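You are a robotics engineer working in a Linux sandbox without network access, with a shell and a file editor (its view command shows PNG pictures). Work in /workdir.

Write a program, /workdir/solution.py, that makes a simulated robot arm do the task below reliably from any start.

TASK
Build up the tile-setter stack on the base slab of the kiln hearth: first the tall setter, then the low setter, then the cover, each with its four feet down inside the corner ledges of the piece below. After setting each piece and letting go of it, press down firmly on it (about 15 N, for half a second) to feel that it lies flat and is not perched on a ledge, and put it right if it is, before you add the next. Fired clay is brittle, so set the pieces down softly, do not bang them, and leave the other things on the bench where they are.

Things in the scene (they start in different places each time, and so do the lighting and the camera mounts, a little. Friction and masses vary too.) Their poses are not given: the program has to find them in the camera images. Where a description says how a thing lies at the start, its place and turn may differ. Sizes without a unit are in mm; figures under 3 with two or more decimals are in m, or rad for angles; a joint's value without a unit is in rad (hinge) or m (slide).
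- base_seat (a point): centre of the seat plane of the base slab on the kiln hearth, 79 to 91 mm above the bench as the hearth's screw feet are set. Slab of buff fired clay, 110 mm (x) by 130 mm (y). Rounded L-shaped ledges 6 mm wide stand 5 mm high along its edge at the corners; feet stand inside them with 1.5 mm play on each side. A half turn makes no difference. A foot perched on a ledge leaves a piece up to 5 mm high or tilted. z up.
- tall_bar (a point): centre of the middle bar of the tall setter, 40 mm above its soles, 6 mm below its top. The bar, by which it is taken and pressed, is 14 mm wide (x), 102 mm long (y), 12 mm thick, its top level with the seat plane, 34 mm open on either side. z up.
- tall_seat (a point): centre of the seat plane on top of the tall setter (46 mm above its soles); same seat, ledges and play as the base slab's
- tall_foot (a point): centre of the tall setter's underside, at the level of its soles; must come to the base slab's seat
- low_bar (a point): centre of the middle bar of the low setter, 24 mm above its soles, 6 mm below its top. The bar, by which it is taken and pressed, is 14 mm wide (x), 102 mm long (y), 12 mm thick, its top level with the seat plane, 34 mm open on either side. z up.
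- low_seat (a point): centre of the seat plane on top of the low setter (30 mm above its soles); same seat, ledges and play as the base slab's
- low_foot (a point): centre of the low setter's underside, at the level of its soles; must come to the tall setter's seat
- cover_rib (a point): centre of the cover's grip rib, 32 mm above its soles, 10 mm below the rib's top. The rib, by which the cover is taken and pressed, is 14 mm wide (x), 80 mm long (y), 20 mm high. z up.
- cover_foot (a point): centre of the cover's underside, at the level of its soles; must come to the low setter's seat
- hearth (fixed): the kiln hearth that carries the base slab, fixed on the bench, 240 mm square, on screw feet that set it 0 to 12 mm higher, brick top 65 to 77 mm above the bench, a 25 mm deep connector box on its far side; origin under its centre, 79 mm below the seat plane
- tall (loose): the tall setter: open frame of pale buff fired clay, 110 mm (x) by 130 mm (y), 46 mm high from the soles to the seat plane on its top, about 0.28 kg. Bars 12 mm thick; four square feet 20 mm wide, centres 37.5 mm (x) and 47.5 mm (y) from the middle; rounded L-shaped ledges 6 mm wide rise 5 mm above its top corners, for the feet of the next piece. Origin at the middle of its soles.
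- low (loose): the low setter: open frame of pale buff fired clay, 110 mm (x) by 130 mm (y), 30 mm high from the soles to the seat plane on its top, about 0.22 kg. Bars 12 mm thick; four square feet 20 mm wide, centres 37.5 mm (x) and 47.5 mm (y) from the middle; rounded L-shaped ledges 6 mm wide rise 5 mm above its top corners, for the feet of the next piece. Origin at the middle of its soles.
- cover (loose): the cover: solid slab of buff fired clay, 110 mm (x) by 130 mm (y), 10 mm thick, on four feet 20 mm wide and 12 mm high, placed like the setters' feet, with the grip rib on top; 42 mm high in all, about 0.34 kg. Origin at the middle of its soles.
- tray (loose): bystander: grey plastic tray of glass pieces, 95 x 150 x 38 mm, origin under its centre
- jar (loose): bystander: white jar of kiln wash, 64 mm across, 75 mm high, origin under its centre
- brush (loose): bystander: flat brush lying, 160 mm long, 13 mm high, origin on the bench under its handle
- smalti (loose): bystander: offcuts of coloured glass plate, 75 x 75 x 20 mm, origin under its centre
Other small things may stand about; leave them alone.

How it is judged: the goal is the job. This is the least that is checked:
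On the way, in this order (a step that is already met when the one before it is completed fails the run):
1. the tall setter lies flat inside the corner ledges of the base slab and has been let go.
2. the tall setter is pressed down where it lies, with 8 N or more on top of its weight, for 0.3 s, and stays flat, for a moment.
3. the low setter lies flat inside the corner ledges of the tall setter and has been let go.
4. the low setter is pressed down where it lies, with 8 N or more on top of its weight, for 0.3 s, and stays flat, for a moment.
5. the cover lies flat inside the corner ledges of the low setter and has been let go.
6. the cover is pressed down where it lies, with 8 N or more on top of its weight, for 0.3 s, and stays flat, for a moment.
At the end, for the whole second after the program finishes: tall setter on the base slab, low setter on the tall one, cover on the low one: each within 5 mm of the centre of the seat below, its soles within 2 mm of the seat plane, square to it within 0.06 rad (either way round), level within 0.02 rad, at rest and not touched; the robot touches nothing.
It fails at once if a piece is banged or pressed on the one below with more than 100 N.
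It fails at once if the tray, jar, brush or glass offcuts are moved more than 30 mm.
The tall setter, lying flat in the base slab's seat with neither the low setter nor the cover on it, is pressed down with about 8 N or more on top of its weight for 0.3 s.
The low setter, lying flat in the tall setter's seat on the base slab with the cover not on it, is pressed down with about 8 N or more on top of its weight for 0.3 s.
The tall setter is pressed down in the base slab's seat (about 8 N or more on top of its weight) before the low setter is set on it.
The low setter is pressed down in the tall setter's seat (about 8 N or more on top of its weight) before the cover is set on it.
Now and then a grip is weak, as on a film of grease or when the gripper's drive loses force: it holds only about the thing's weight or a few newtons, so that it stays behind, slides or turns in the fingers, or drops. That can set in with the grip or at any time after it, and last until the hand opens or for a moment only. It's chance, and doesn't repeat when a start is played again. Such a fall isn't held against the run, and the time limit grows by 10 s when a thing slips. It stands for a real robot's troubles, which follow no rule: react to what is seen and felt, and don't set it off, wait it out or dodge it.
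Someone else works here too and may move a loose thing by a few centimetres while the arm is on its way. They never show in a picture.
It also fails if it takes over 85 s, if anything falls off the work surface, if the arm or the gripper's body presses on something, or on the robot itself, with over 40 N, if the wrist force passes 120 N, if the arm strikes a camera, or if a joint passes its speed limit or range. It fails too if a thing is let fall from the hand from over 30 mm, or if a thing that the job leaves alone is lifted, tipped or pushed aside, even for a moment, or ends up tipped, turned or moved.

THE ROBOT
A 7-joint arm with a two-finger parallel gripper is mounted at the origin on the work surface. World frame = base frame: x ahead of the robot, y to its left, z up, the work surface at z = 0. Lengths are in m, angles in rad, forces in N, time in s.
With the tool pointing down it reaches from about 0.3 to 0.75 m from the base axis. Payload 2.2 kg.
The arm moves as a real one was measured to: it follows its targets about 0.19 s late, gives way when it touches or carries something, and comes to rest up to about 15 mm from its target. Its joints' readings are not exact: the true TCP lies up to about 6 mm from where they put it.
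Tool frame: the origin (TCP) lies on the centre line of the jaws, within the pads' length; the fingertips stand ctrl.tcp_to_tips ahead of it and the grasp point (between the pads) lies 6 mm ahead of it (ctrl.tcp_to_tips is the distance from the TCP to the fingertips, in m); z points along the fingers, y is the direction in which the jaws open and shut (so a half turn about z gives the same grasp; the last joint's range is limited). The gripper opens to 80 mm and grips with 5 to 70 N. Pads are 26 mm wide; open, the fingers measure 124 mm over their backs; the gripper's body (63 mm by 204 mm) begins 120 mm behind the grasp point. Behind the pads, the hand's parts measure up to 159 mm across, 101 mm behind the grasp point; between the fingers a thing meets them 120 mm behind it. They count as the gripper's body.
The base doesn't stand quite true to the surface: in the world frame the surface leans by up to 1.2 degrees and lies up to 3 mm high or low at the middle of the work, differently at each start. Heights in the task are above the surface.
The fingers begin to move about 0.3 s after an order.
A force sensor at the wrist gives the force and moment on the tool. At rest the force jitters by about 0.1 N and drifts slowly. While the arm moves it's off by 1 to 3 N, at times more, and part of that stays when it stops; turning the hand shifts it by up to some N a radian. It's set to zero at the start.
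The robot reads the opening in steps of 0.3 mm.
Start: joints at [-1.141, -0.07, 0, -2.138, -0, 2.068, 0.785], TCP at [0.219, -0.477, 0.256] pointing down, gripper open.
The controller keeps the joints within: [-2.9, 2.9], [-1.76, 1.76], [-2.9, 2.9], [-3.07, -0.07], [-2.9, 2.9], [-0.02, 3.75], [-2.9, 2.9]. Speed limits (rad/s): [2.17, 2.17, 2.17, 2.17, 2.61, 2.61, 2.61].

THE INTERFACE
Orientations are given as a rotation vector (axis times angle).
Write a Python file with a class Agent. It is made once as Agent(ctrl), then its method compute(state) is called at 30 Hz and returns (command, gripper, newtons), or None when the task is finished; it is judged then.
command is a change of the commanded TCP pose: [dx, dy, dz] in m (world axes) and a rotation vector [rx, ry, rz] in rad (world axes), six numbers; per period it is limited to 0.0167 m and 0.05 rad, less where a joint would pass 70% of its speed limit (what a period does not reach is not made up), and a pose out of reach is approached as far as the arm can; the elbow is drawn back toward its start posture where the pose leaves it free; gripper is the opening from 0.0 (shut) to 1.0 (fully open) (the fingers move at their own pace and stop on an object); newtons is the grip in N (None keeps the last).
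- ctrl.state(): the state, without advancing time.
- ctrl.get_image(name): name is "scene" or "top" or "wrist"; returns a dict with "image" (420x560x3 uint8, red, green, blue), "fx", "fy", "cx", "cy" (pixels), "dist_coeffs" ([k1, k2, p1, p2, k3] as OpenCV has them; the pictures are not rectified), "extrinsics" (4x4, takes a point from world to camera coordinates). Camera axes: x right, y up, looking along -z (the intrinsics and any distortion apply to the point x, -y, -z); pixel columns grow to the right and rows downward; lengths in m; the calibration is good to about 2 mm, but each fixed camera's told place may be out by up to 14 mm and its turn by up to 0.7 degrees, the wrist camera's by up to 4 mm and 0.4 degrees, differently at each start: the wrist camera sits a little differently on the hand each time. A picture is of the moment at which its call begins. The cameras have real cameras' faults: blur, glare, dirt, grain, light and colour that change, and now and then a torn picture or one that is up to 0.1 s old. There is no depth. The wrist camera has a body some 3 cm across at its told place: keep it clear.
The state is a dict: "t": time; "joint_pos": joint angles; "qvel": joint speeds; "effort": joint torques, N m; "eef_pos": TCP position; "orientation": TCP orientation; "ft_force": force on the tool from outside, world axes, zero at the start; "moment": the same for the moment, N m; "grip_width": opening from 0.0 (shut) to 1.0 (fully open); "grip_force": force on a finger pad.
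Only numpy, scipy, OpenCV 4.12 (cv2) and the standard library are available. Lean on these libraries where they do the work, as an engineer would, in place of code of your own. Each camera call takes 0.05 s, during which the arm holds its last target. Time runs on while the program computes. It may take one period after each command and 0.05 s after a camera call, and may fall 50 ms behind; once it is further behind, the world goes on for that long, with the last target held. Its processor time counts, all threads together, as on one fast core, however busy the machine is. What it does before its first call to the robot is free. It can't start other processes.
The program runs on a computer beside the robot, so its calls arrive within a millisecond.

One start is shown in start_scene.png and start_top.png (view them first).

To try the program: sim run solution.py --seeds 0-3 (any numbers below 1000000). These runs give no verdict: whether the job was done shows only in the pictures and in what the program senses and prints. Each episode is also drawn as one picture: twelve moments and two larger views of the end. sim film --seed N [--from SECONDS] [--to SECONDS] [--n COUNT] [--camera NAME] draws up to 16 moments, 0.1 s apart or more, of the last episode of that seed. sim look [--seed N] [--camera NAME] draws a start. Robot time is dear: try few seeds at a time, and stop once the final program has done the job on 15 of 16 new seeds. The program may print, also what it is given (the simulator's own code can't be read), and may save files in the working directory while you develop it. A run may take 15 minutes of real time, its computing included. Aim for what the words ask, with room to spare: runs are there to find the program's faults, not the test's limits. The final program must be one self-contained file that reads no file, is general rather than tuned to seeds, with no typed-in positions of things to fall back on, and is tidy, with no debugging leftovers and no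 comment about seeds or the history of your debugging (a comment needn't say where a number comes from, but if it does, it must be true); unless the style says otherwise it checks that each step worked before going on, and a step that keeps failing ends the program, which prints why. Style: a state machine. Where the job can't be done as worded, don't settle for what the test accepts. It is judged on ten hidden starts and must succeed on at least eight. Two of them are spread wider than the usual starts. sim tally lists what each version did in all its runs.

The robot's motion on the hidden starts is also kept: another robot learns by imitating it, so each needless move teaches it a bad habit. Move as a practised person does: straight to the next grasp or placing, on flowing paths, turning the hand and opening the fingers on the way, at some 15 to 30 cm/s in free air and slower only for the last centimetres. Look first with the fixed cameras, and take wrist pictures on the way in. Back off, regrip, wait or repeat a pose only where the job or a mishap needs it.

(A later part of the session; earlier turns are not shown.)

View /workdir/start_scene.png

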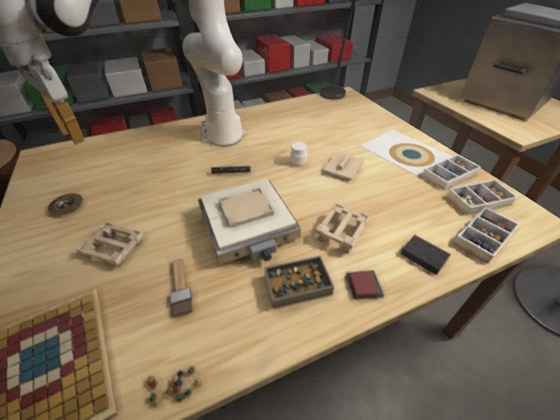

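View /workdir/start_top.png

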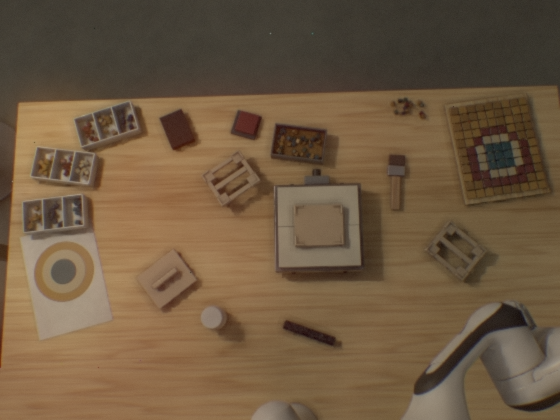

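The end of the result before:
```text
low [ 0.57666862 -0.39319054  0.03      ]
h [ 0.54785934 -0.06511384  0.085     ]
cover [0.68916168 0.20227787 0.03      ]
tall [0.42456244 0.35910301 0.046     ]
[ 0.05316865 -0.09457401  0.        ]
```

```bash
cd /workdir; cat > dev/probe1.py <<'E'
import numpy as np, pickle
from scipy.spatial.transform import Rotation as R
def down(y): return R.from_euler('z',y)*R.from_euler('x',np.pi)
class Agent:
    def __init__(s, ctrl):
        s.c=ctrl; s.log=[]; s.ims=[]; s.g=1.; s.N=30; s.gen=None
    def snap(s,tag,cam='wrist'):
        st=s.c.state(); s.ims.append((tag,cam,st,s.c.get_image(cam)))
    def move(s,p,yaw,T,hold=.7,snapat=()):
        p0,y0=s.p.copy(),s.yaw; n=int(T*30)
        for i in range(1,n+1):
            u=i/n; u=u**3*(10-15*u+6*u*u)
            if i in snapat: s.snap('mov')
            yield p0+(np.array(p)-p0)*u, y0+(yaw-y0)*u
        for i in range(int(hold*30)): yield s.p,s.yaw
    def run(s):
        s.g=.35
        yield from s.move([.577,-.393,.20],-1.06,1.2); s.snap('low')
        yield from s.move([.577,-.393,.08],-1.06,1.0); s.snap('low')
        yield from s.move([.548,-.065,.25],-1.8,2.0,snapat=(30,)); s.snap('h')
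        yield from s.move([.548,-.065,.16],-1.8,1.0); s.snap('h')
        yield from s.move([.689,.202,.16],-.9,1.6); s.snap('cover')
        yield from s.move([.689,.202,.09],-.9,.8); s.snap('cover')
        yield from s.move([.425,.359,.18],.6,2.0); s.snap('tall')
        yield from s.move([.425,.359,.10],.6,.8); s.snap('tall')
        s.g=0
        yield from s.move([.425,.359,.3],.6,1); s.snap('shut')
        yield from s.move([.548,-.065,.16],1.3,2.0); s.snap('h'); s.snap('h','scene')
        while s.st['ft_force'][2]-s.f0<20 if hasattr(s,'f0') else True:
            if not hasattr(s,'f0'): s.f0=s.st['ft_force'][2]
            yield s.p-[0,0,.0007],s.yaw
            if s.p[2]<.04: break
        yield from s.move(s.p,s.yaw,.1,1.); s.snap('touch')
        yield from s.move(s.p+[.005,0,0],s.yaw,.4,.5)
        yield from s.move([.548,-.065,.16],1.3,1.0)
    def compute(s, st):
        s.st=st
        if s.gen is None:
            s.p=np.array(st['eef_pos']); M=R.from_rotvec(st['orientation']).as_matrix(); s.yaw=np.arctan2(M[1,0],M[0,0]); s.gen=s.run()
        try: p,y=next(s.gen)
        except StopIteration:
            pickle.dump((s.log,s.ims),open('/workdir/dev/data/p1.pkl','wb')); return None
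        d=np.r_[p-s.p,0,0,y-s.yaw]; s.p=np.array(p); s.yaw=y
        s.log.append((st,s.p.copy(),y,s.g))
        return d,s.g,s.N
E
sim run dev/probe1.py --seeds 0; cat > dev/c.py <<'E'
import pickle,numpy as np,cv2
from scipy.spatial.transform import Rotation as R
np.set_printoptions(precision=2,suppress=True,linewidth=200)
log,ims=pickle.load(open('dev/data/p1.pkl','rb'))
I=[cv2.resize(i[3]['image'][:,:,::-1],None,fx=1.5,fy=1.5,interpolation=cv2.INTER_CUBIC) for i in ims]
I+= [I[0]*0]*4
for k in range(0,12,4): cv2.imwrite('dev/w%d.png'%k,np.vstack([np.hstack(I[k:k+2]),np.hstack(I[k+2:k+4])]))
for st,p,y,g in log[::5]:
    e=(R.from_rotvec(st['orientation'])*(R.from_euler('z',y)*R.from_euler('x',np.pi)).inv()).as_rotvec()
    print('%.2f'%st['t'],p*1e3,(st['eef_pos']-p)*1e3,np.degrees(e),st['ft_force'],st['moment'],'%.3f'%st['grip_width'])
E
python3 dev/c.py
```

```text
seed 0: ran (30.05 s)
  peaks (forces smoothed over 0.04 s; joint_speed as a share of its limit): {'wrist_N': 23.94, 'joint_speed': 0.56}
seed 0 drawn, picture: /workdir/pics/film_17_0.png
1 run
0.00 [ 218.91 -477.31  255.91] [-0.07 -0.02  0.01] [ 0.01  0.01 -0.  ] [0. 0. 0.] [-0. -0. -0.] 1.002
0.17 [ 231.55 -474.34  253.93] [-12.68  -2.99   1.98] [ 0.01  0.01 -0.16] [-0.03 -0.02  0.08] [-0.01  0.02  0.01] 1.002
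0.33 [ 279.91 -462.95  246.39] [-56.36 -12.08   8.83] [ 0.07  0.06 -0.31] [-2.03 -0.46  0.55] [-0.1   0.2  -0.01] 0.986
0.50 [ 360.92 -443.88  233.74] [-106.85  -18.47   16.27] [ 0.22  0.25 -0.59] [-2.7  -0.5   0.67] [-0.09  0.31 -0.01] 0.803
0.67 [ 452.85 -422.23  219.38] [-129.81  -18.08   22.24] [ 0.08  0.02 -0.67] [-1.03  0.54  0.84] [-0.05  0.11 -0.01] 0.600
0.83 [ 528.67 -404.38  207.55] [-123.43   -9.67   23.58] [ 0.3  -0.44 -0.33] [-1.84 -0.48  0.19] [0.05 0.   0.01] 0.394
1.00 [ 569.29 -394.81  201.2 ] [-86.89  -0.55  18.26] [-0.06 -1.04  0.3 ] [ 1.3   0.74 -0.83] [ 0.05 -0.14  0.01] 0.350
1.17 [ 577. -393.  200.] [-40.47   9.29   6.53] [ 0.15 -1.12  0.9 ] [ 2.11  0.64 -0.88] [ 0.09 -0.19  0.01] 0.350
1.33 [ 577. -393.  200.] [-18.81   9.99  -2.05] [ 0.58 -1.02  1.03] [ 0.35  0.69 -0.69] [ 0.05 -0.1   0.  ] 0.350
1.50 [ 577. -393.  200.] [-17.61   2.94  -2.9 ] [ 0.57 -0.88  0.59] [ 0.03  0.33 -0.3 ] [-0.05  0.03 -0.01] 0.350
1.67 [ 577. -393.  200.] [-18.84  -0.85  -0.79] [ 0.34 -0.78  0.31] [ 0.18 -0.06 -0.15] [-0.03  0.04 -0.  ] 0.350
1.83 [ 577. -393.  200.] [-18.53  -1.07  -0.32] [ 0.13 -0.66  0.36] [ 0.06  0.15 -0.33] [0.   0.02 0.01] 0.350
2.05 [ 577.   -393.    197.69] [-18.59  -1.12   1.62] [-0.1  -0.46  0.41] [ 0.22  0.25 -0.44] [0.02 0.03 0.  ] 0.350
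2.22 [ 577.   -393.    180.43] [-19.11  -1.69  18.38] [-0.22 -0.32  0.38] [-0.47  0.12  0.1 ] [0.01 0.01 0.  ] 0.350
2.38 [ 577.   -393.    147.48] [-20.56  -1.51  44.03] [-0.01  0.23  0.36] [-0.76 -0.15  0.55] [0.03 0.06 0.  ] 0.350
2.55 [ 577.   -393.    111.39] [-19.73  -2.06  55.41] [0.15 0.48 0.37] [-0.14 -0.04  0.91] [-0.02 -0.01 -0.  ] 0.350
2.72 [ 577.   -393.     86.95] [-19.5   -1.92  41.16] [0.35 0.61 0.38] [ 0.35  1.51 -1.45] [-0.01 -0.01 -0.  ] 0.350
2.88 [ 577.   -393.     80.04] [-20.09  -1.44  14.48] [0.54 0.8  0.37] [-0.01 -0.7  -0.91] [-0.   -0.02  0.  ] 0.350
3.05 [ 577. -393.   80.] [-20.12  -1.75  -0.36] [0.55 0.93 0.37] [ 0.1  -0.24 -0.7 ] [-0.01 -0.04 -0.  ] 0.350
3.22 [ 577. -393.   80.] [-19.8   -2.32  -1.19] [0.37 0.92 0.4 ] [-0.04 -0.13  0.09] [-0.01 -0.02  0.  ] 0.350
3.38 [ 577. -393.   80.] [-19.79  -2.72  -1.2 ] [0.23 0.97 0.43] [-0.19 -0.01 -0.14] [-0.01 -0.02  0.  ] 0.350
3.55 [ 577. -393.   80.] [-20.01  -3.11  -1.28] [0.11 1.04 0.44] [-0.19  0.05 -0.07] [ 0.   -0.02  0.  ] 0.350
3.77 [ 576.97 -392.62   80.2 ] [-20.27  -3.94  -1.58] [-0.03  1.14  0.5 ] [-0.23  0.08 -0.16] [ 0.01 -0.03 -0.  ] 0.350
3.93 [ 576.44 -386.7    83.27] [-19.83 -10.02  -4.7 ] [-0.1   1.19  1.29] [-0.4   0.07 -0.38] [ 0.01 -0.02 -0.  ] 0.350
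4.10 [ 574.93 -369.54   92.16] [-17.02 -25.58 -13.21] [-0.1   1.17  3.46] [-0.21 -0.57 -0.38] [-0.05 -0.01  0.02] 0.350
4.27 [ 572.27 -339.51  107.72] [-10.95 -46.13 -24.32] [-0.07  1.06  5.85] [ 0.1  -1.54 -0.25] [-0.1  -0.04  0.01] 0.350
4.43 [ 568.62 -298.19  129.14] [ -4.3  -63.42 -34.08] [-0.04  1.04  8.04] [-0.79 -0.74 -0.64] [-0.09 -0.05  0.01] 0.350
4.60 [ 564.31 -249.44  154.41] [  2.72 -74.54 -39.61] [-0.21  0.87  9.71] [ 0.89 -0.01 -0.57] [-0.06 -0.05  0.01] 0.350
4.82 [ 559.8  -198.45  180.83] [  7.58 -65.28 -33.41] [-0.77  0.35  9.25] [ 0.67  0.58 -0.25] [ 0.13 -0.1   0.02] 0.350
4.98 [ 555.59 -150.8   205.53] [  5.72 -72.11 -35.98] [-0.84  0.37  9.89] [ 1.34 -0.89  0.56] [-0.06 -0.03 -0.  ] 0.350
5.15 [ 552.11 -111.49  225.9 ] [  3.73 -64.52 -32.33] [-0.75  0.44  8.89] [-2.33 -0.91 -1.81] [ 0.03 -0.05 -0.  ] 0.350
5.32 [549.68 -84.   240.15] [  0.98 -46.28 -22.75] [-0.81  0.36  7.14] [ 0.71  0.36 -1.26] [ 0.12 -0.07 -0.01] 0.350
5.48 [548.38 -69.34 247.75] [ -3.4  -28.21 -12.41] [-0.92  0.24  4.94] [-0.26 -0.15  0.44] [ 0.13 -0.05 -0.01] 0.350
5.65 [548.01 -65.12 249.94] [ -7.27 -15.15  -4.61] [-1.    0.14  2.87] [-0.36  0.52  0.73] [ 0.1  -0.05 -0.01] 0.350
5.82 [548. -65. 250.] [-9.27 -9.76 -1.49] [-1.03  0.1   1.69] [0.22 0.15 0.15] [ 0.06 -0.05 -0.01] 0.350
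5.98 [548. -65. 250.] [-10.05  -9.44  -2.01] [-1.02  0.18  1.34] [ 0.37 -0.09  0.04] [ 0.03 -0.07  0.  ] 0.350
6.15 [548. -65. 250.] [-10.45  -9.74  -2.42] [-1.01  0.23  1.25] [ 0.37 -0.06 -0.26] [ 0.03 -0.08 -0.  ] 0.350
6.32 [548. -65. 250.] [-10.48  -9.86  -2.44] [-1.01  0.23  1.22] [ 0.4  -0.15 -0.3 ] [ 0.02 -0.08  0.01] 0.350
6.53 [548.   -65.   249.76] [-10.46  -9.72  -2.19] [-1.01  0.23  1.22] [ 0.34 -0.17 -0.08] [ 0.03 -0.07 -0.01] 0.350
6.70 [548.   -65.   242.19] [-10.52  -9.66   5.3 ] [-1.    0.24  1.21] [ 0.63 -0.02  0.06] [ 0.02 -0.08  0.01] 0.350
6.87 [548.   -65.   221.43] [-13.04  -9.33  23.15] [-0.95  0.59  1.21] [0.59 0.01 1.1 ] [ 0.02 -0.13  0.  ] 0.350
7.03 [548.   -65.   193.88] [-17.65  -8.49  39.05] [-0.87  0.95  1.22] [ 0.7  -0.91  1.08] [-0.   -0.08 -0.  ] 0.350
7.20 [548.   -65.   170.97] [-19.43  -7.55  37.86] [-0.73  0.91  1.21] [-0.18 -0.04  0.49] [ 0.02 -0.09 -0.  ] 0.350
7.37 [548.   -65.   160.77] [-20.49  -6.81  20.58] [-0.5   1.07  1.17] [ 0.62  0.09 -0.36] [ 0.02 -0.1  -0.  ] 0.350
7.53 [548. -65. 160.] [-20.83  -6.5    3.95] [-0.33  1.29  1.13] [ 0.42  0.3  -0.93] [ 0.01 -0.11  0.01] 0.350
7.70 [548. -65. 160.] [-20.36  -6.59   0.25] [-0.31  1.32  1.12] [ 0.21  0.02 -0.18] [-0.   -0.09 -0.01] 0.350
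7.87 [548. -65. 160.] [-20.01  -6.57   0.33] [-0.33  1.26  1.13] [ 0.46  0.02 -0.01] [ 0.01 -0.12 -0.  ] 0.350
8.03 [548. -65. 160.] [-19.97  -6.57   0.34] [-0.35  1.25  1.13] [ 0.35 -0.08 -0.11] [ 0.01 -0.1  -0.  ] 0.350
8.20 [548.01 -64.98 160.  ] [-19.99  -6.66   0.33] [-0.37  1.25  1.12] [ 0.49  0.02 -0.12] [ 0.   -0.11  0.  ] 0.350
8.42 [550.26 -60.71 160.  ] [-22.25 -10.94   0.31] [-0.39  1.25  0.3 ] [ 0.39 -0.04 -0.01] [-0.   -0.11  0.  ] 0.350
8.58 [559.67 -42.9  160.  ] [-31.17 -26.5    0.36] [-0.44  1.2  -2.89] [ 0.2  -0.61 -0.5 ] [-0.07 -0.09 -0.  ] 0.350
8.75 [577.59  -8.96 160.  ] [-46.27 -47.91   0.87] [-0.51  1.02 -7.91] [ 0.57 -0.97  0.04] [-0.13 -0.02 -0.02] 0.350
8.92 [602.15  37.54 160.  ] [-58.21 -64.33   3.08] [ -0.39   0.42 -11.92] [-1.06 -0.99  0.92] [-0.11  0.   -0.01] 0.350
9.08 [629.46  89.26 160.  ] [-62.9  -69.96   4.91] [  0.24  -0.46 -14.09] [-1.57 -1.7   1.06] [-0.06 -0.02 -0.01] 0.350
9.25 [654.92 137.47 160.  ] [-63.91 -65.37   5.77] [  0.68  -0.63 -13.93] [ 0.17 -0.24  0.18] [-0.01 -0.01 -0.  ] 0.350
9.42 [674.4  174.36 160.  ] [-59.18 -52.19   6.24] [  0.74  -0.56 -11.58] [0.15 0.26 1.23] [ 0.05 -0.02  0.  ] 0.350
9.58 [685.53 195.42 160.  ] [-49.03 -32.87   5.33] [ 0.74 -0.41 -7.83] [0.85 0.78 0.09] [ 0.09 -0.02  0.02] 0.350
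9.75 [688.9  201.82 160.  ] [-36.61 -13.55   2.9 ] [ 0.77 -0.23 -3.98] [ 0.09  0.29 -0.02] [ 0.08 -0.03  0.02] 0.350
9.92 [689. 202. 160.] [-27.66  -2.3    0.36] [ 0.97 -0.05 -1.75] [-0.07  1.02 -0.38] [ 0.07 -0.02  0.01] 0.350
10.08 [689. 202. 160.] [-23.28  -2.36  -0.7 ] [ 0.87 -0.03 -1.16] [ 0.05  0.6  -0.18] [-0. -0.  0.] 0.350
10.25 [689. 202. 160.] [-21.46  -4.69  -0.35] [ 0.57 -0.14 -1.  ] [-0.7   0.01  0.1 ] [-0.04  0.02  0.  ] 0.350
10.42 [689. 202. 160.] [-20.79  -5.49  -0.09] [ 0.27 -0.25 -0.88] [-0.33  0.17  0.24] [-0.    0.02  0.01] 0.350
10.63 [689.   202.   159.64] [-20.38  -6.26   0.01] [-0.12 -0.36 -0.76] [-0.02 -0.18  0.13] [0.01 0.03 0.  ] 0.350
10.80 [689.   202.   149.34] [-20.15  -6.96  10.07] [-0.34 -0.41 -0.7 ] [-0.54 -0.08  0.23] [0.04 0.03 0.  ] 0.350
10.97 [689. 202. 125.] [-20.77  -8.18  30.73] [-0.65 -0.19 -0.65] [0.08 0.27 0.61] [ 0.04 -0.    0.  ] 0.350
11.13 [689.   202.   100.66] [-21.48  -8.76  39.3 ] [-0.96  0.39 -0.6 ] [-0.57 -0.41  1.11] [0.03 0.01 0.  ] 0.350
11.30 [689.   202.    90.36] [-20.44  -8.36  22.95] [-1.02  0.58 -0.55] [-0.79 -0.65  0.22] [ 0.05 -0.01  0.  ] 0.350
11.47 [689. 202.  90.] [-20.19  -8.59   2.89] [-1.13  0.79 -0.51] [-0.32 -0.19 -1.98] [ 0.05 -0.01 -0.  ] 0.350
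11.63 [689. 202.  90.] [-19.81  -9.1   -1.44] [-1.27  0.77 -0.47] [-0.33 -0.14  0.86] [ 0.04 -0.01  0.  ] 0.350
11.80 [689. 202.  90.] [-19.45  -8.85  -1.46] [-1.27  0.69 -0.45] [-0.04  0.11  0.24] [ 0.05 -0.02 -0.  ] 0.350
11.97 [689. 202.  90.] [-19.41  -8.8   -1.59] [-1.27  0.68 -0.44] [-0.11  0.16 -0.03] [ 0.05 -0.02  0.  ] 0.350
12.18 [688.91 202.06  90.03] [-19.31  -8.9   -1.8 ] [-1.27  0.69 -0.47] [-0.07  0.11 -0.06] [ 0.05 -0.01  0.01] 0.350
12.35 [685.51 204.08  91.19] [-15.92 -10.86  -3.04] [-1.28  0.68 -1.54] [-0.01  0.12 -0.04] [ 0.06 -0.01  0.  ] 0.350
12.52 [673.71 211.09  95.21] [ -4.44 -16.38  -7.05] [-1.29  0.62 -4.61] [-0.06  0.34 -0.35] [ 0.02 -0.03 -0.  ] 0.350
12.68 [651.58 224.25 102.76] [ 14.42 -23.71 -13.44] [-1.3   0.49 -8.95] [ 0.02 -0.95 -0.42] [-0.01 -0.08 -0.01] 0.350
12.85 [619.94 243.07 113.54] [ 32.21 -28.96 -19.89] [ -1.07   0.51 -13.42] [-0.4  -0.44 -0.21] [-0.03 -0.08 -0.01] 0.350
13.02 [581.59 265.88 126.62] [ 44.66 -29.76 -23.55] [ -0.55   0.81 -16.97] [ 0.87 -2.18 -1.03] [-0.04 -0.06 -0.  ] 0.350
13.18 [540.55 290.28 140.61] [ 49.93 -27.88 -24.  ] [ -0.18   1.18 -18.85] [-0.09  0.29  0.4 ] [-0.03 -0.03 -0.  ] 0.350
13.35 [501.31 313.62 153.98] [ 47.41 -24.46 -22.  ] [ -0.17   1.36 -18.66] [ 1.1  -0.33  0.35] [-0.02  0.01  0.01] 0.350
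13.52 [468.05 333.4  165.32] [ 38.52 -20.4  -18.32] [ -0.51   1.17 -16.41] [-1.95  1.68 -0.04] [-0.01  0.07  0.01] 0.350
13.68 [443.88 347.77 173.56] [ 26.13 -15.72 -13.72] [ -0.92   0.57 -12.59] [-0.24  0.09  0.18] [-0.01  0.12  0.02] 0.350
13.85 [430.07 355.98 178.27] [11.76 -9.97 -8.88] [-1.04  0.1  -8.1 ] [-2.11 -0.    0.67] [0.   0.16 0.02] 0.350
14.02 [425.31 358.82 179.9 ] [-1.11 -4.97 -4.45] [-1.04 -0.19 -3.92] [-1.97 -0.28  0.45] [-0.02  0.16  0.02] 0.350
14.18 [425. 359. 180.] [-9.09 -2.26 -1.89] [-1.06 -0.31 -1.31] [-1.33 -0.14  0.36] [-0.03  0.15  0.02] 0.350
14.35 [425. 359. 180.] [-10.52  -3.1   -1.7 ] [-1.13 -0.32 -0.58] [-0.82 -0.55 -0.02] [-0.06  0.12  0.02] 0.350
14.52 [425. 359. 180.] [-9.86 -4.44 -2.16] [-1.18 -0.28 -0.46] [-0.79 -0.52  0.1 ] [-0.08  0.1   0.01] 0.350
14.68 [425. 359. 180.] [-9.71 -4.7  -2.35] [-1.21 -0.27 -0.44] [-0.89 -0.52 -0.19] [-0.06  0.11  0.01] 0.350
14.85 [425.   359.   179.95] [-9.9  -4.57 -2.46] [-1.24 -0.27 -0.42] [-0.85 -0.68 -0.12] [-0.05  0.1   0.  ] 0.350
15.07 [425.   359.   171.72] [-9.99 -4.55  5.61] [-1.26 -0.27 -0.41] [-0.86 -0.48 -0.04] [-0.05  0.1   0.01] 0.350
15.23 [425.   359.   146.22] [-11.12  -5.85  28.82] [-1.4  -0.19 -0.42] [-0.33 -0.37  0.35] [-0.05  0.09  0.01] 0.350
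15.40 [425.   359.   116.79] [-13.67  -7.33  44.82] [-1.14 -0.32 -0.37] [-0.76 -0.83  1.61] [-0.07  0.11  0.01] 0.350
15.57 [425.   359.   101.28] [-16.63  -7.87  32.62] [-0.79 -0.04 -0.32] [-0.42 -1.1   0.01] [-0.07  0.11  0.01] 0.350
15.73 [425. 359. 100.] [-18.38  -8.16   8.75] [-0.7   0.52 -0.39] [ 0.1 -0.5 -0.7] [-0.09  0.1   0.  ] 0.350
15.90 [425. 359. 100.] [-18.25  -8.08  -0.05] [-0.74  0.71 -0.43] [-0.74 -0.39 -0.61] [-0.06  0.08  0.01] 0.350
16.07 [425. 359. 100.] [-17.89  -7.79  -0.16] [-0.75  0.59 -0.39] [-0.77 -0.53 -0.17] [-0.06  0.08  0.01] 0.350
16.23 [425. 359. 100.] [-17.78  -7.76  -0.24] [-0.81  0.52 -0.36] [-0.86 -0.33 -0.  ] [-0.06  0.08  0.01] 0.350
16.40 [425.   359.   100.07] [-17.56  -7.98  -0.41] [-0.88  0.46 -0.36] [-1.25 -0.61  0.1 ] [-0.07  0.1   0.01] 0.350
16.62 [425.   359.   111.58] [-17.37  -8.21 -12.02] [-0.95  0.4  -0.35] [-0.86 -0.47  0.01] [-0.06  0.09  0.01] 0.350
16.78 [425.   359.   152.32] [-16.13  -7.61 -50.45] [-0.85  0.15 -0.35] [-1.29 -0.6  -1.27] [-0.1   0.13  0.01] 0.334
16.95 [425.   359.   212.46] [-11.99  -6.29 -87.91] [-0.92 -0.32 -0.42] [-0.84 -1.43 -2.43] [-0.07  0.12  0.01] 0.155
17.12 [425.   359.   267.38] [ -8.09  -5.23 -88.58] [-1.17 -0.58 -0.57] [-0.44  0.56  0.74] [-0.03  0.09  0.01] 0.008
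17.28 [425.   359.   296.16] [ -7.71  -5.39 -51.39] [-1.   -1.13 -0.67] [-1.22 -0.06  1.13] [-0.04  0.1   0.01] 0.004
17.45 [425. 359. 300.] [-10.3   -6.85  -9.72] [-0.68 -1.64 -0.68] [-1.39 -0.8   1.03] [-0.1   0.16  0.01] 0.004
17.62 [425. 359. 300.] [-11.59  -7.53   2.12] [-0.61 -1.73 -0.64] [-0.54  0.12  0.14] [-0.02  0.11  0.02] 0.004
17.78 [425. 359. 300.] [-12.03  -8.15   1.03] [-0.74 -1.54 -0.64] [-1.03 -0.37 -0.15] [-0.07  0.15  0.01] 0.004
17.95 [425. 359. 300.] [-12.    -8.25   0.46] [-0.77 -1.48 -0.64] [-0.88 -0.16 -0.12] [-0.07  0.14  0.01] 0.004
18.12 [425. 359. 300.] [-12.05  -8.18   0.44] [-0.76 -1.47 -0.64] [-0.69 -0.27 -0.02] [-0.07  0.15  0.01] 0.004
18.33 [425.63 356.84 299.29] [-12.74  -5.96   1.15] [-0.74 -1.46 -0.83] [-0.69 -0.54 -0.15] [-0.07  0.14  0.  ] 0.004
18.50 [429.37 343.95 295.03] [-15.93   6.23   5.4 ] [-0.73 -1.45 -1.9 ] [-1.21 -0.39 -0.03] [-0.04  0.18  0.  ] 0.004
18.67 [437.73 315.11 285.51] [-20.52  28.4   13.12] [-0.84 -1.26 -3.68] [-1.21 -0.08 -0.15] [0.03 0.17 0.01] 0.004
18.83 [450.81 270.01 270.62] [-26.64  52.45  18.61] [-1.49 -0.33 -5.68] [-1.5   2.4   0.31] [0.07 0.17 0.  ] 0.004
19.00 [467.63 212.03 251.47] [-29.68  71.8   23.35] [-1.69  0.34 -7.59] [-1.53 -0.88 -0.16] [0.08 0.11 0.01] 0.004
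19.17 [486.5 147.  230. ] [-30.74  81.34  27.08] [-1.32  0.78 -9.05] [-1.36 -0.91  0.98] [0.   0.06 0.  ] 0.004
19.33 [505.37  81.97 208.53] [-31.94  80.98  28.18] [-0.64  1.05 -9.7 ] [-1.5  -1.59 -1.82] [-0.09  0.04  0.01] 0.004
19.50 [522.19  23.99 189.38] [-34.78  71.48  28.3 ] [ 0.06  0.9  -9.27] [-0.48 -0.8   0.01] [-0.18  0.05  0.01] 0.004
19.67 [535.27 -21.11 174.49] [-35.86  54.52  26.7 ] [ 0.18  0.48 -7.76] [-0.83 -0.85 -1.6 ] [-0.24  0.06  0.01] 0.004
19.83 [543.63 -49.95 164.97] [-35.92  32.74  18.97] [-0.4   0.24 -5.45] [-1.86 -2.44 -1.53] [-0.27  0.05  0.01] 0.004
20.00 [547.37 -62.84 160.71] [-33.79  12.56   9.99] [-0.75  0.39 -3.15] [-0.35 -1.56 -0.94] [-0.24  0.06  0.01] 0.004
20.17 [548. -65. 160.] [-28.8   -2.49   4.06] [-0.89  0.55 -1.44] [-0.42 -2.25 -0.09] [-0.23  0.03  0.01] 0.004
20.33 [548. -65. 160.] [-25.64  -7.19   1.8 ] [-1.01  0.65 -0.7 ] [-0.52 -1.34 -0.14] [-0.18  0.03  0.01] 0.004
20.50 [548. -65. 160.] [-24.23  -5.46   1.76] [-1.    0.61 -0.43] [-0.61 -0.99 -0.19] [-0.11  0.03  0.01] 0.004
20.67 [548. -65. 160.] [-23.81  -4.5    1.89] [-0.94  0.58 -0.34] [-0.42 -0.79 -0.18] [-0.13  0.04  0.01] 0.004
20.83 [548. -65. 160.] [-23.78  -4.61   1.82] [-0.88  0.58 -0.37] [-0.63 -1.    0.25] [-0.14  0.04  0.01] 0.004
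21.10 [548.  -65.  157.2] [-23.75  -4.62   4.5 ] [-0.81  0.58 -0.39] [-0.69 -0.86  0.1 ] [-0.15  0.04  0.01] 0.004
21.27 [548.  -65.  153.7] [-23.67  -4.43   7.4 ] [-0.79  0.6  -0.37] [-0.54 -0.77  0.35] [-0.14  0.05  0.01] 0.004
21.43 [548.  -65.  150.2] [-23.06  -4.48   8.43] [-0.81  0.61 -0.36] [-0.72 -0.66  0.06] [-0.13  0.04  0.02] 0.004
21.60 [548.  -65.  146.7] [-22.38  -4.75   8.39] [-0.86  0.65 -0.36] [-0.45 -0.82  0.03] [-0.14  0.04  0.01] 0.004
21.77 [548.  -65.  143.2] [-21.7   -4.96   8.37] [-0.89  0.68 -0.35] [-0.42 -0.29  0.34] [-0.13  0.04  0.01] 0.004
21.93 [548.  -65.  139.7] [-21.01  -5.12   8.6 ] [-0.92  0.7  -0.34] [-0.62 -0.85  0.81] [-0.14  0.04  0.01] 0.004
22.10 [548.  -65.  136.2] [-20.34  -5.25   8.89] [-0.93  0.71 -0.34] [-0.71 -1.13  0.48] [-0.13  0.04  0.01] 0.004
22.27 [548.  -65.  132.7] [-19.69  -5.39   9.13] [-0.95  0.72 -0.33] [-0.76 -0.73  0.36] [-0.14  0.04  0.01] 0.004
22.43 [548.  -65.  129.2] [-19.06  -5.5    9.32] [-0.96  0.73 -0.32] [-0.57 -0.49  0.18] [-0.13  0.04  0.01] 0.004
22.60 [548.  -65.  125.7] [-18.45  -5.59   9.48] [-0.96  0.74 -0.32] [-1.16 -0.82  0.3 ] [-0.12  0.04  0.02] 0.004
22.77 [548.  -65.  122.2] [-18.13  -5.61   9.49] [-0.96  0.75 -0.31] [-0.75 -0.99  0.38] [-0.13  0.03  0.01] 0.004
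22.93 [548.  -65.  118.7] [-18.07  -5.61   9.43] [-0.95  0.75 -0.3 ] [-1.03 -0.31  0.13] [-0.14  0.04  0.01] 0.004
23.10 [548.  -65.  115.2] [-18.05  -5.57   9.41] [-0.94  0.75 -0.3 ] [-0.93 -0.71  0.21] [-0.14  0.04  0.01] 0.004
23.27 [548.  -65.  111.7] [-18.02  -5.53   9.43] [-0.92  0.75 -0.29] [-0.98 -0.9   0.06] [-0.14  0.04  0.01] 0.004
23.43 [548.  -65.  108.2] [-17.99  -5.5    9.44] [-0.91  0.75 -0.29] [-0.69 -0.77  0.4 ] [-0.13  0.04  0.  ] 0.004
23.60 [548.  -65.  104.7] [-17.97  -5.46   9.44] [-0.9   0.75 -0.28] [-0.26 -1.02  0.05] [-0.15  0.03  0.01] 0.004
23.77 [548.  -65.  101.2] [-17.95  -5.42   9.44] [-0.88  0.75 -0.28] [-0.83 -0.58  0.29] [-0.13  0.04  0.01] 0.004
23.93 [548.  -65.   97.7] [-17.78  -5.43  11.29] [-0.85  0.72 -0.29] [-2.21 -0.66  5.45] [-0.06  0.58  0.  ] 0.004
24.10 [548.  -65.   94.2] [-17.76  -5.43  14.76] [-0.8   0.71 -0.3 ] [-2.69 -0.87  6.09] [-0.12  0.72  0.01] 0.004
24.27 [548.  -65.   90.7] [-17.75  -5.44  18.09] [-0.76  0.67 -0.33] [-3.47 -0.81  8.59] [-0.11  1.   -0.  ] 0.004
24.43 [548.  -65.   87.2] [-17.73  -5.46  21.41] [-0.72  0.64 -0.34] [-4.3  -1.01 11.26] [-0.11  1.29  0.  ] 0.004
24.60 [548.  -65.   83.7] [-17.71  -5.48  24.76] [-0.68  0.6  -0.36] [-5.35 -0.69 13.95] [-0.09  1.59  0.  ] 0.004
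24.77 [548.  -65.   80.2] [-17.7   -5.49  28.1 ] [-0.65  0.57 -0.38] [-6.51 -0.73 16.47] [-0.09  1.89  0.  ] 0.004
24.93 [548.  -65.   76.7] [-17.7   -5.51  31.45] [-0.62  0.55 -0.39] [-7.44 -0.44 19.09] [-0.07  2.18 -0.01] 0.004
25.10 [548. -65.  76.] [-17.67  -5.52  32.03] [-0.59  0.52 -0.41] [-8.37 -0.67 21.61] [-0.06  2.48 -0.01] 0.004
25.27 [548. -65.  76.] [-17.69  -5.53  32.  ] [-0.56  0.51 -0.42] [-8.38 -0.71 21.87] [-0.07  2.53 -0.01] 0.004
25.43 [548. -65.  76.] [-17.69  -5.55  32.  ] [-0.53  0.51 -0.44] [-8.34 -0.58 22.07] [-0.08  2.52  0.  ] 0.004
25.60 [548. -65.  76.] [-17.69  -5.54  31.99] [-0.5   0.51 -0.45] [-8.39 -0.81 21.96] [-0.1   2.51 -0.  ] 0.004
25.77 [548. -65.  76.] [-17.7   -5.56  31.99] [-0.48  0.5  -0.46] [-8.33 -0.74 22.09] [-0.1   2.52  0.  ] 0.004
25.93 [548. -65.  76.] [-17.69  -5.56  31.99] [-0.45  0.5  -0.47] [-8.3  -0.9  22.12] [-0.11  2.52  0.  ] 0.004
26.10 [548.03 -65.    76.  ] [-17.72  -5.58  31.99] [-0.43  0.5  -0.48] [-8.44 -0.84 22.28] [-0.12  2.52  0.01] 0.004
26.32 [550.5 -65.   76. ] [-20.19  -5.58  31.99] [-0.41  0.49 -0.49] [-8.48 -0.95 22.06] [-0.14  2.54  0.01] 0.004
26.48 [552.97 -65.    76.  ] [-22.64  -5.57  31.99] [-0.39  0.49 -0.5 ] [-8.63 -1.1  22.25] [-0.2  2.6  0. ] 0.004
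26.65 [553. -65.  76.] [-22.66  -5.59  31.99] [-0.38  0.48 -0.51] [-8.74 -1.25 22.29] [-0.22  2.63  0.01] 0.004
26.82 [553. -65.  76.] [-22.66  -5.58  31.98] [-0.36  0.48 -0.51] [-8.77 -1.3  22.47] [-0.23  2.64  0.01] 0.004
26.98 [553. -65.  76.] [-22.66  -5.59  31.97] [-0.34  0.48 -0.52] [-8.93 -1.4  22.43] [-0.24  2.65  0.02] 0.004
27.15 [552.9  -65.    77.61] [-22.56  -5.59  30.36] [-0.33  0.48 -0.53] [-8.84 -1.34 22.62] [-0.24  2.65  0.01] 0.004
27.32 [552.18 -65.    89.7 ] [-21.79  -5.6   18.41] [-0.32  0.46 -0.53] [-8.65 -1.23 20.31] [-0.25  2.6   0.01] 0.004
27.48 [550.81 -65.   112.77] [-20.19  -5.62  -4.1 ] [-0.31  0.4  -0.54] [-6.73 -1.34 11.73] [-0.3   1.94  0.01] 0.004
27.65 [549.31 -65.   138.03] [-17.52  -5.16 -27.85] [-0.31  0.22 -0.48] [-1.22 -1.12 -0.51] [-0.17  0.11  0.01] 0.004
27.82 [548.29 -65.   155.13] [-13.02  -3.83 -34.01] [-0.29 -0.09 -0.32] [-0.24 -0.42 -0.75] [-0.15  0.05  0.01] 0.004
27.98 [548.   -65.   159.97] [-11.33  -3.57 -17.76] [-0.23 -0.34 -0.32] [-0.35 -1.16  0.16] [-0.15  0.06  0.01] 0.004
28.15 [548. -65. 160.] [-12.04  -3.57  -4.  ] [-0.21 -0.63 -0.35] [-0.32 -0.75 -0.24] [-0.16  0.1   0.01] 0.004
28.32 [548. -65. 160.] [-12.52  -3.49  -1.78] [-0.19 -0.65 -0.36] [-0.87 -0.74 -0.4 ] [-0.16  0.1   0.01] 0.004
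28.48 [548. -65. 160.] [-12.74  -3.41  -1.85] [-0.18 -0.6  -0.35] [-0.58 -0.96 -0.02] [-0.16  0.08  0.01] 0.004
28.65 [548. -65. 160.] [-12.76  -3.39  -1.86] [-0.18 -0.6  -0.35] [-0.37 -1.09 -0.14] [-0.17  0.08  0.01] 0.004
```

View /workdir/dev/w0.png

View /workdir/dev/w4.png

View /workdir/dev/w8.png

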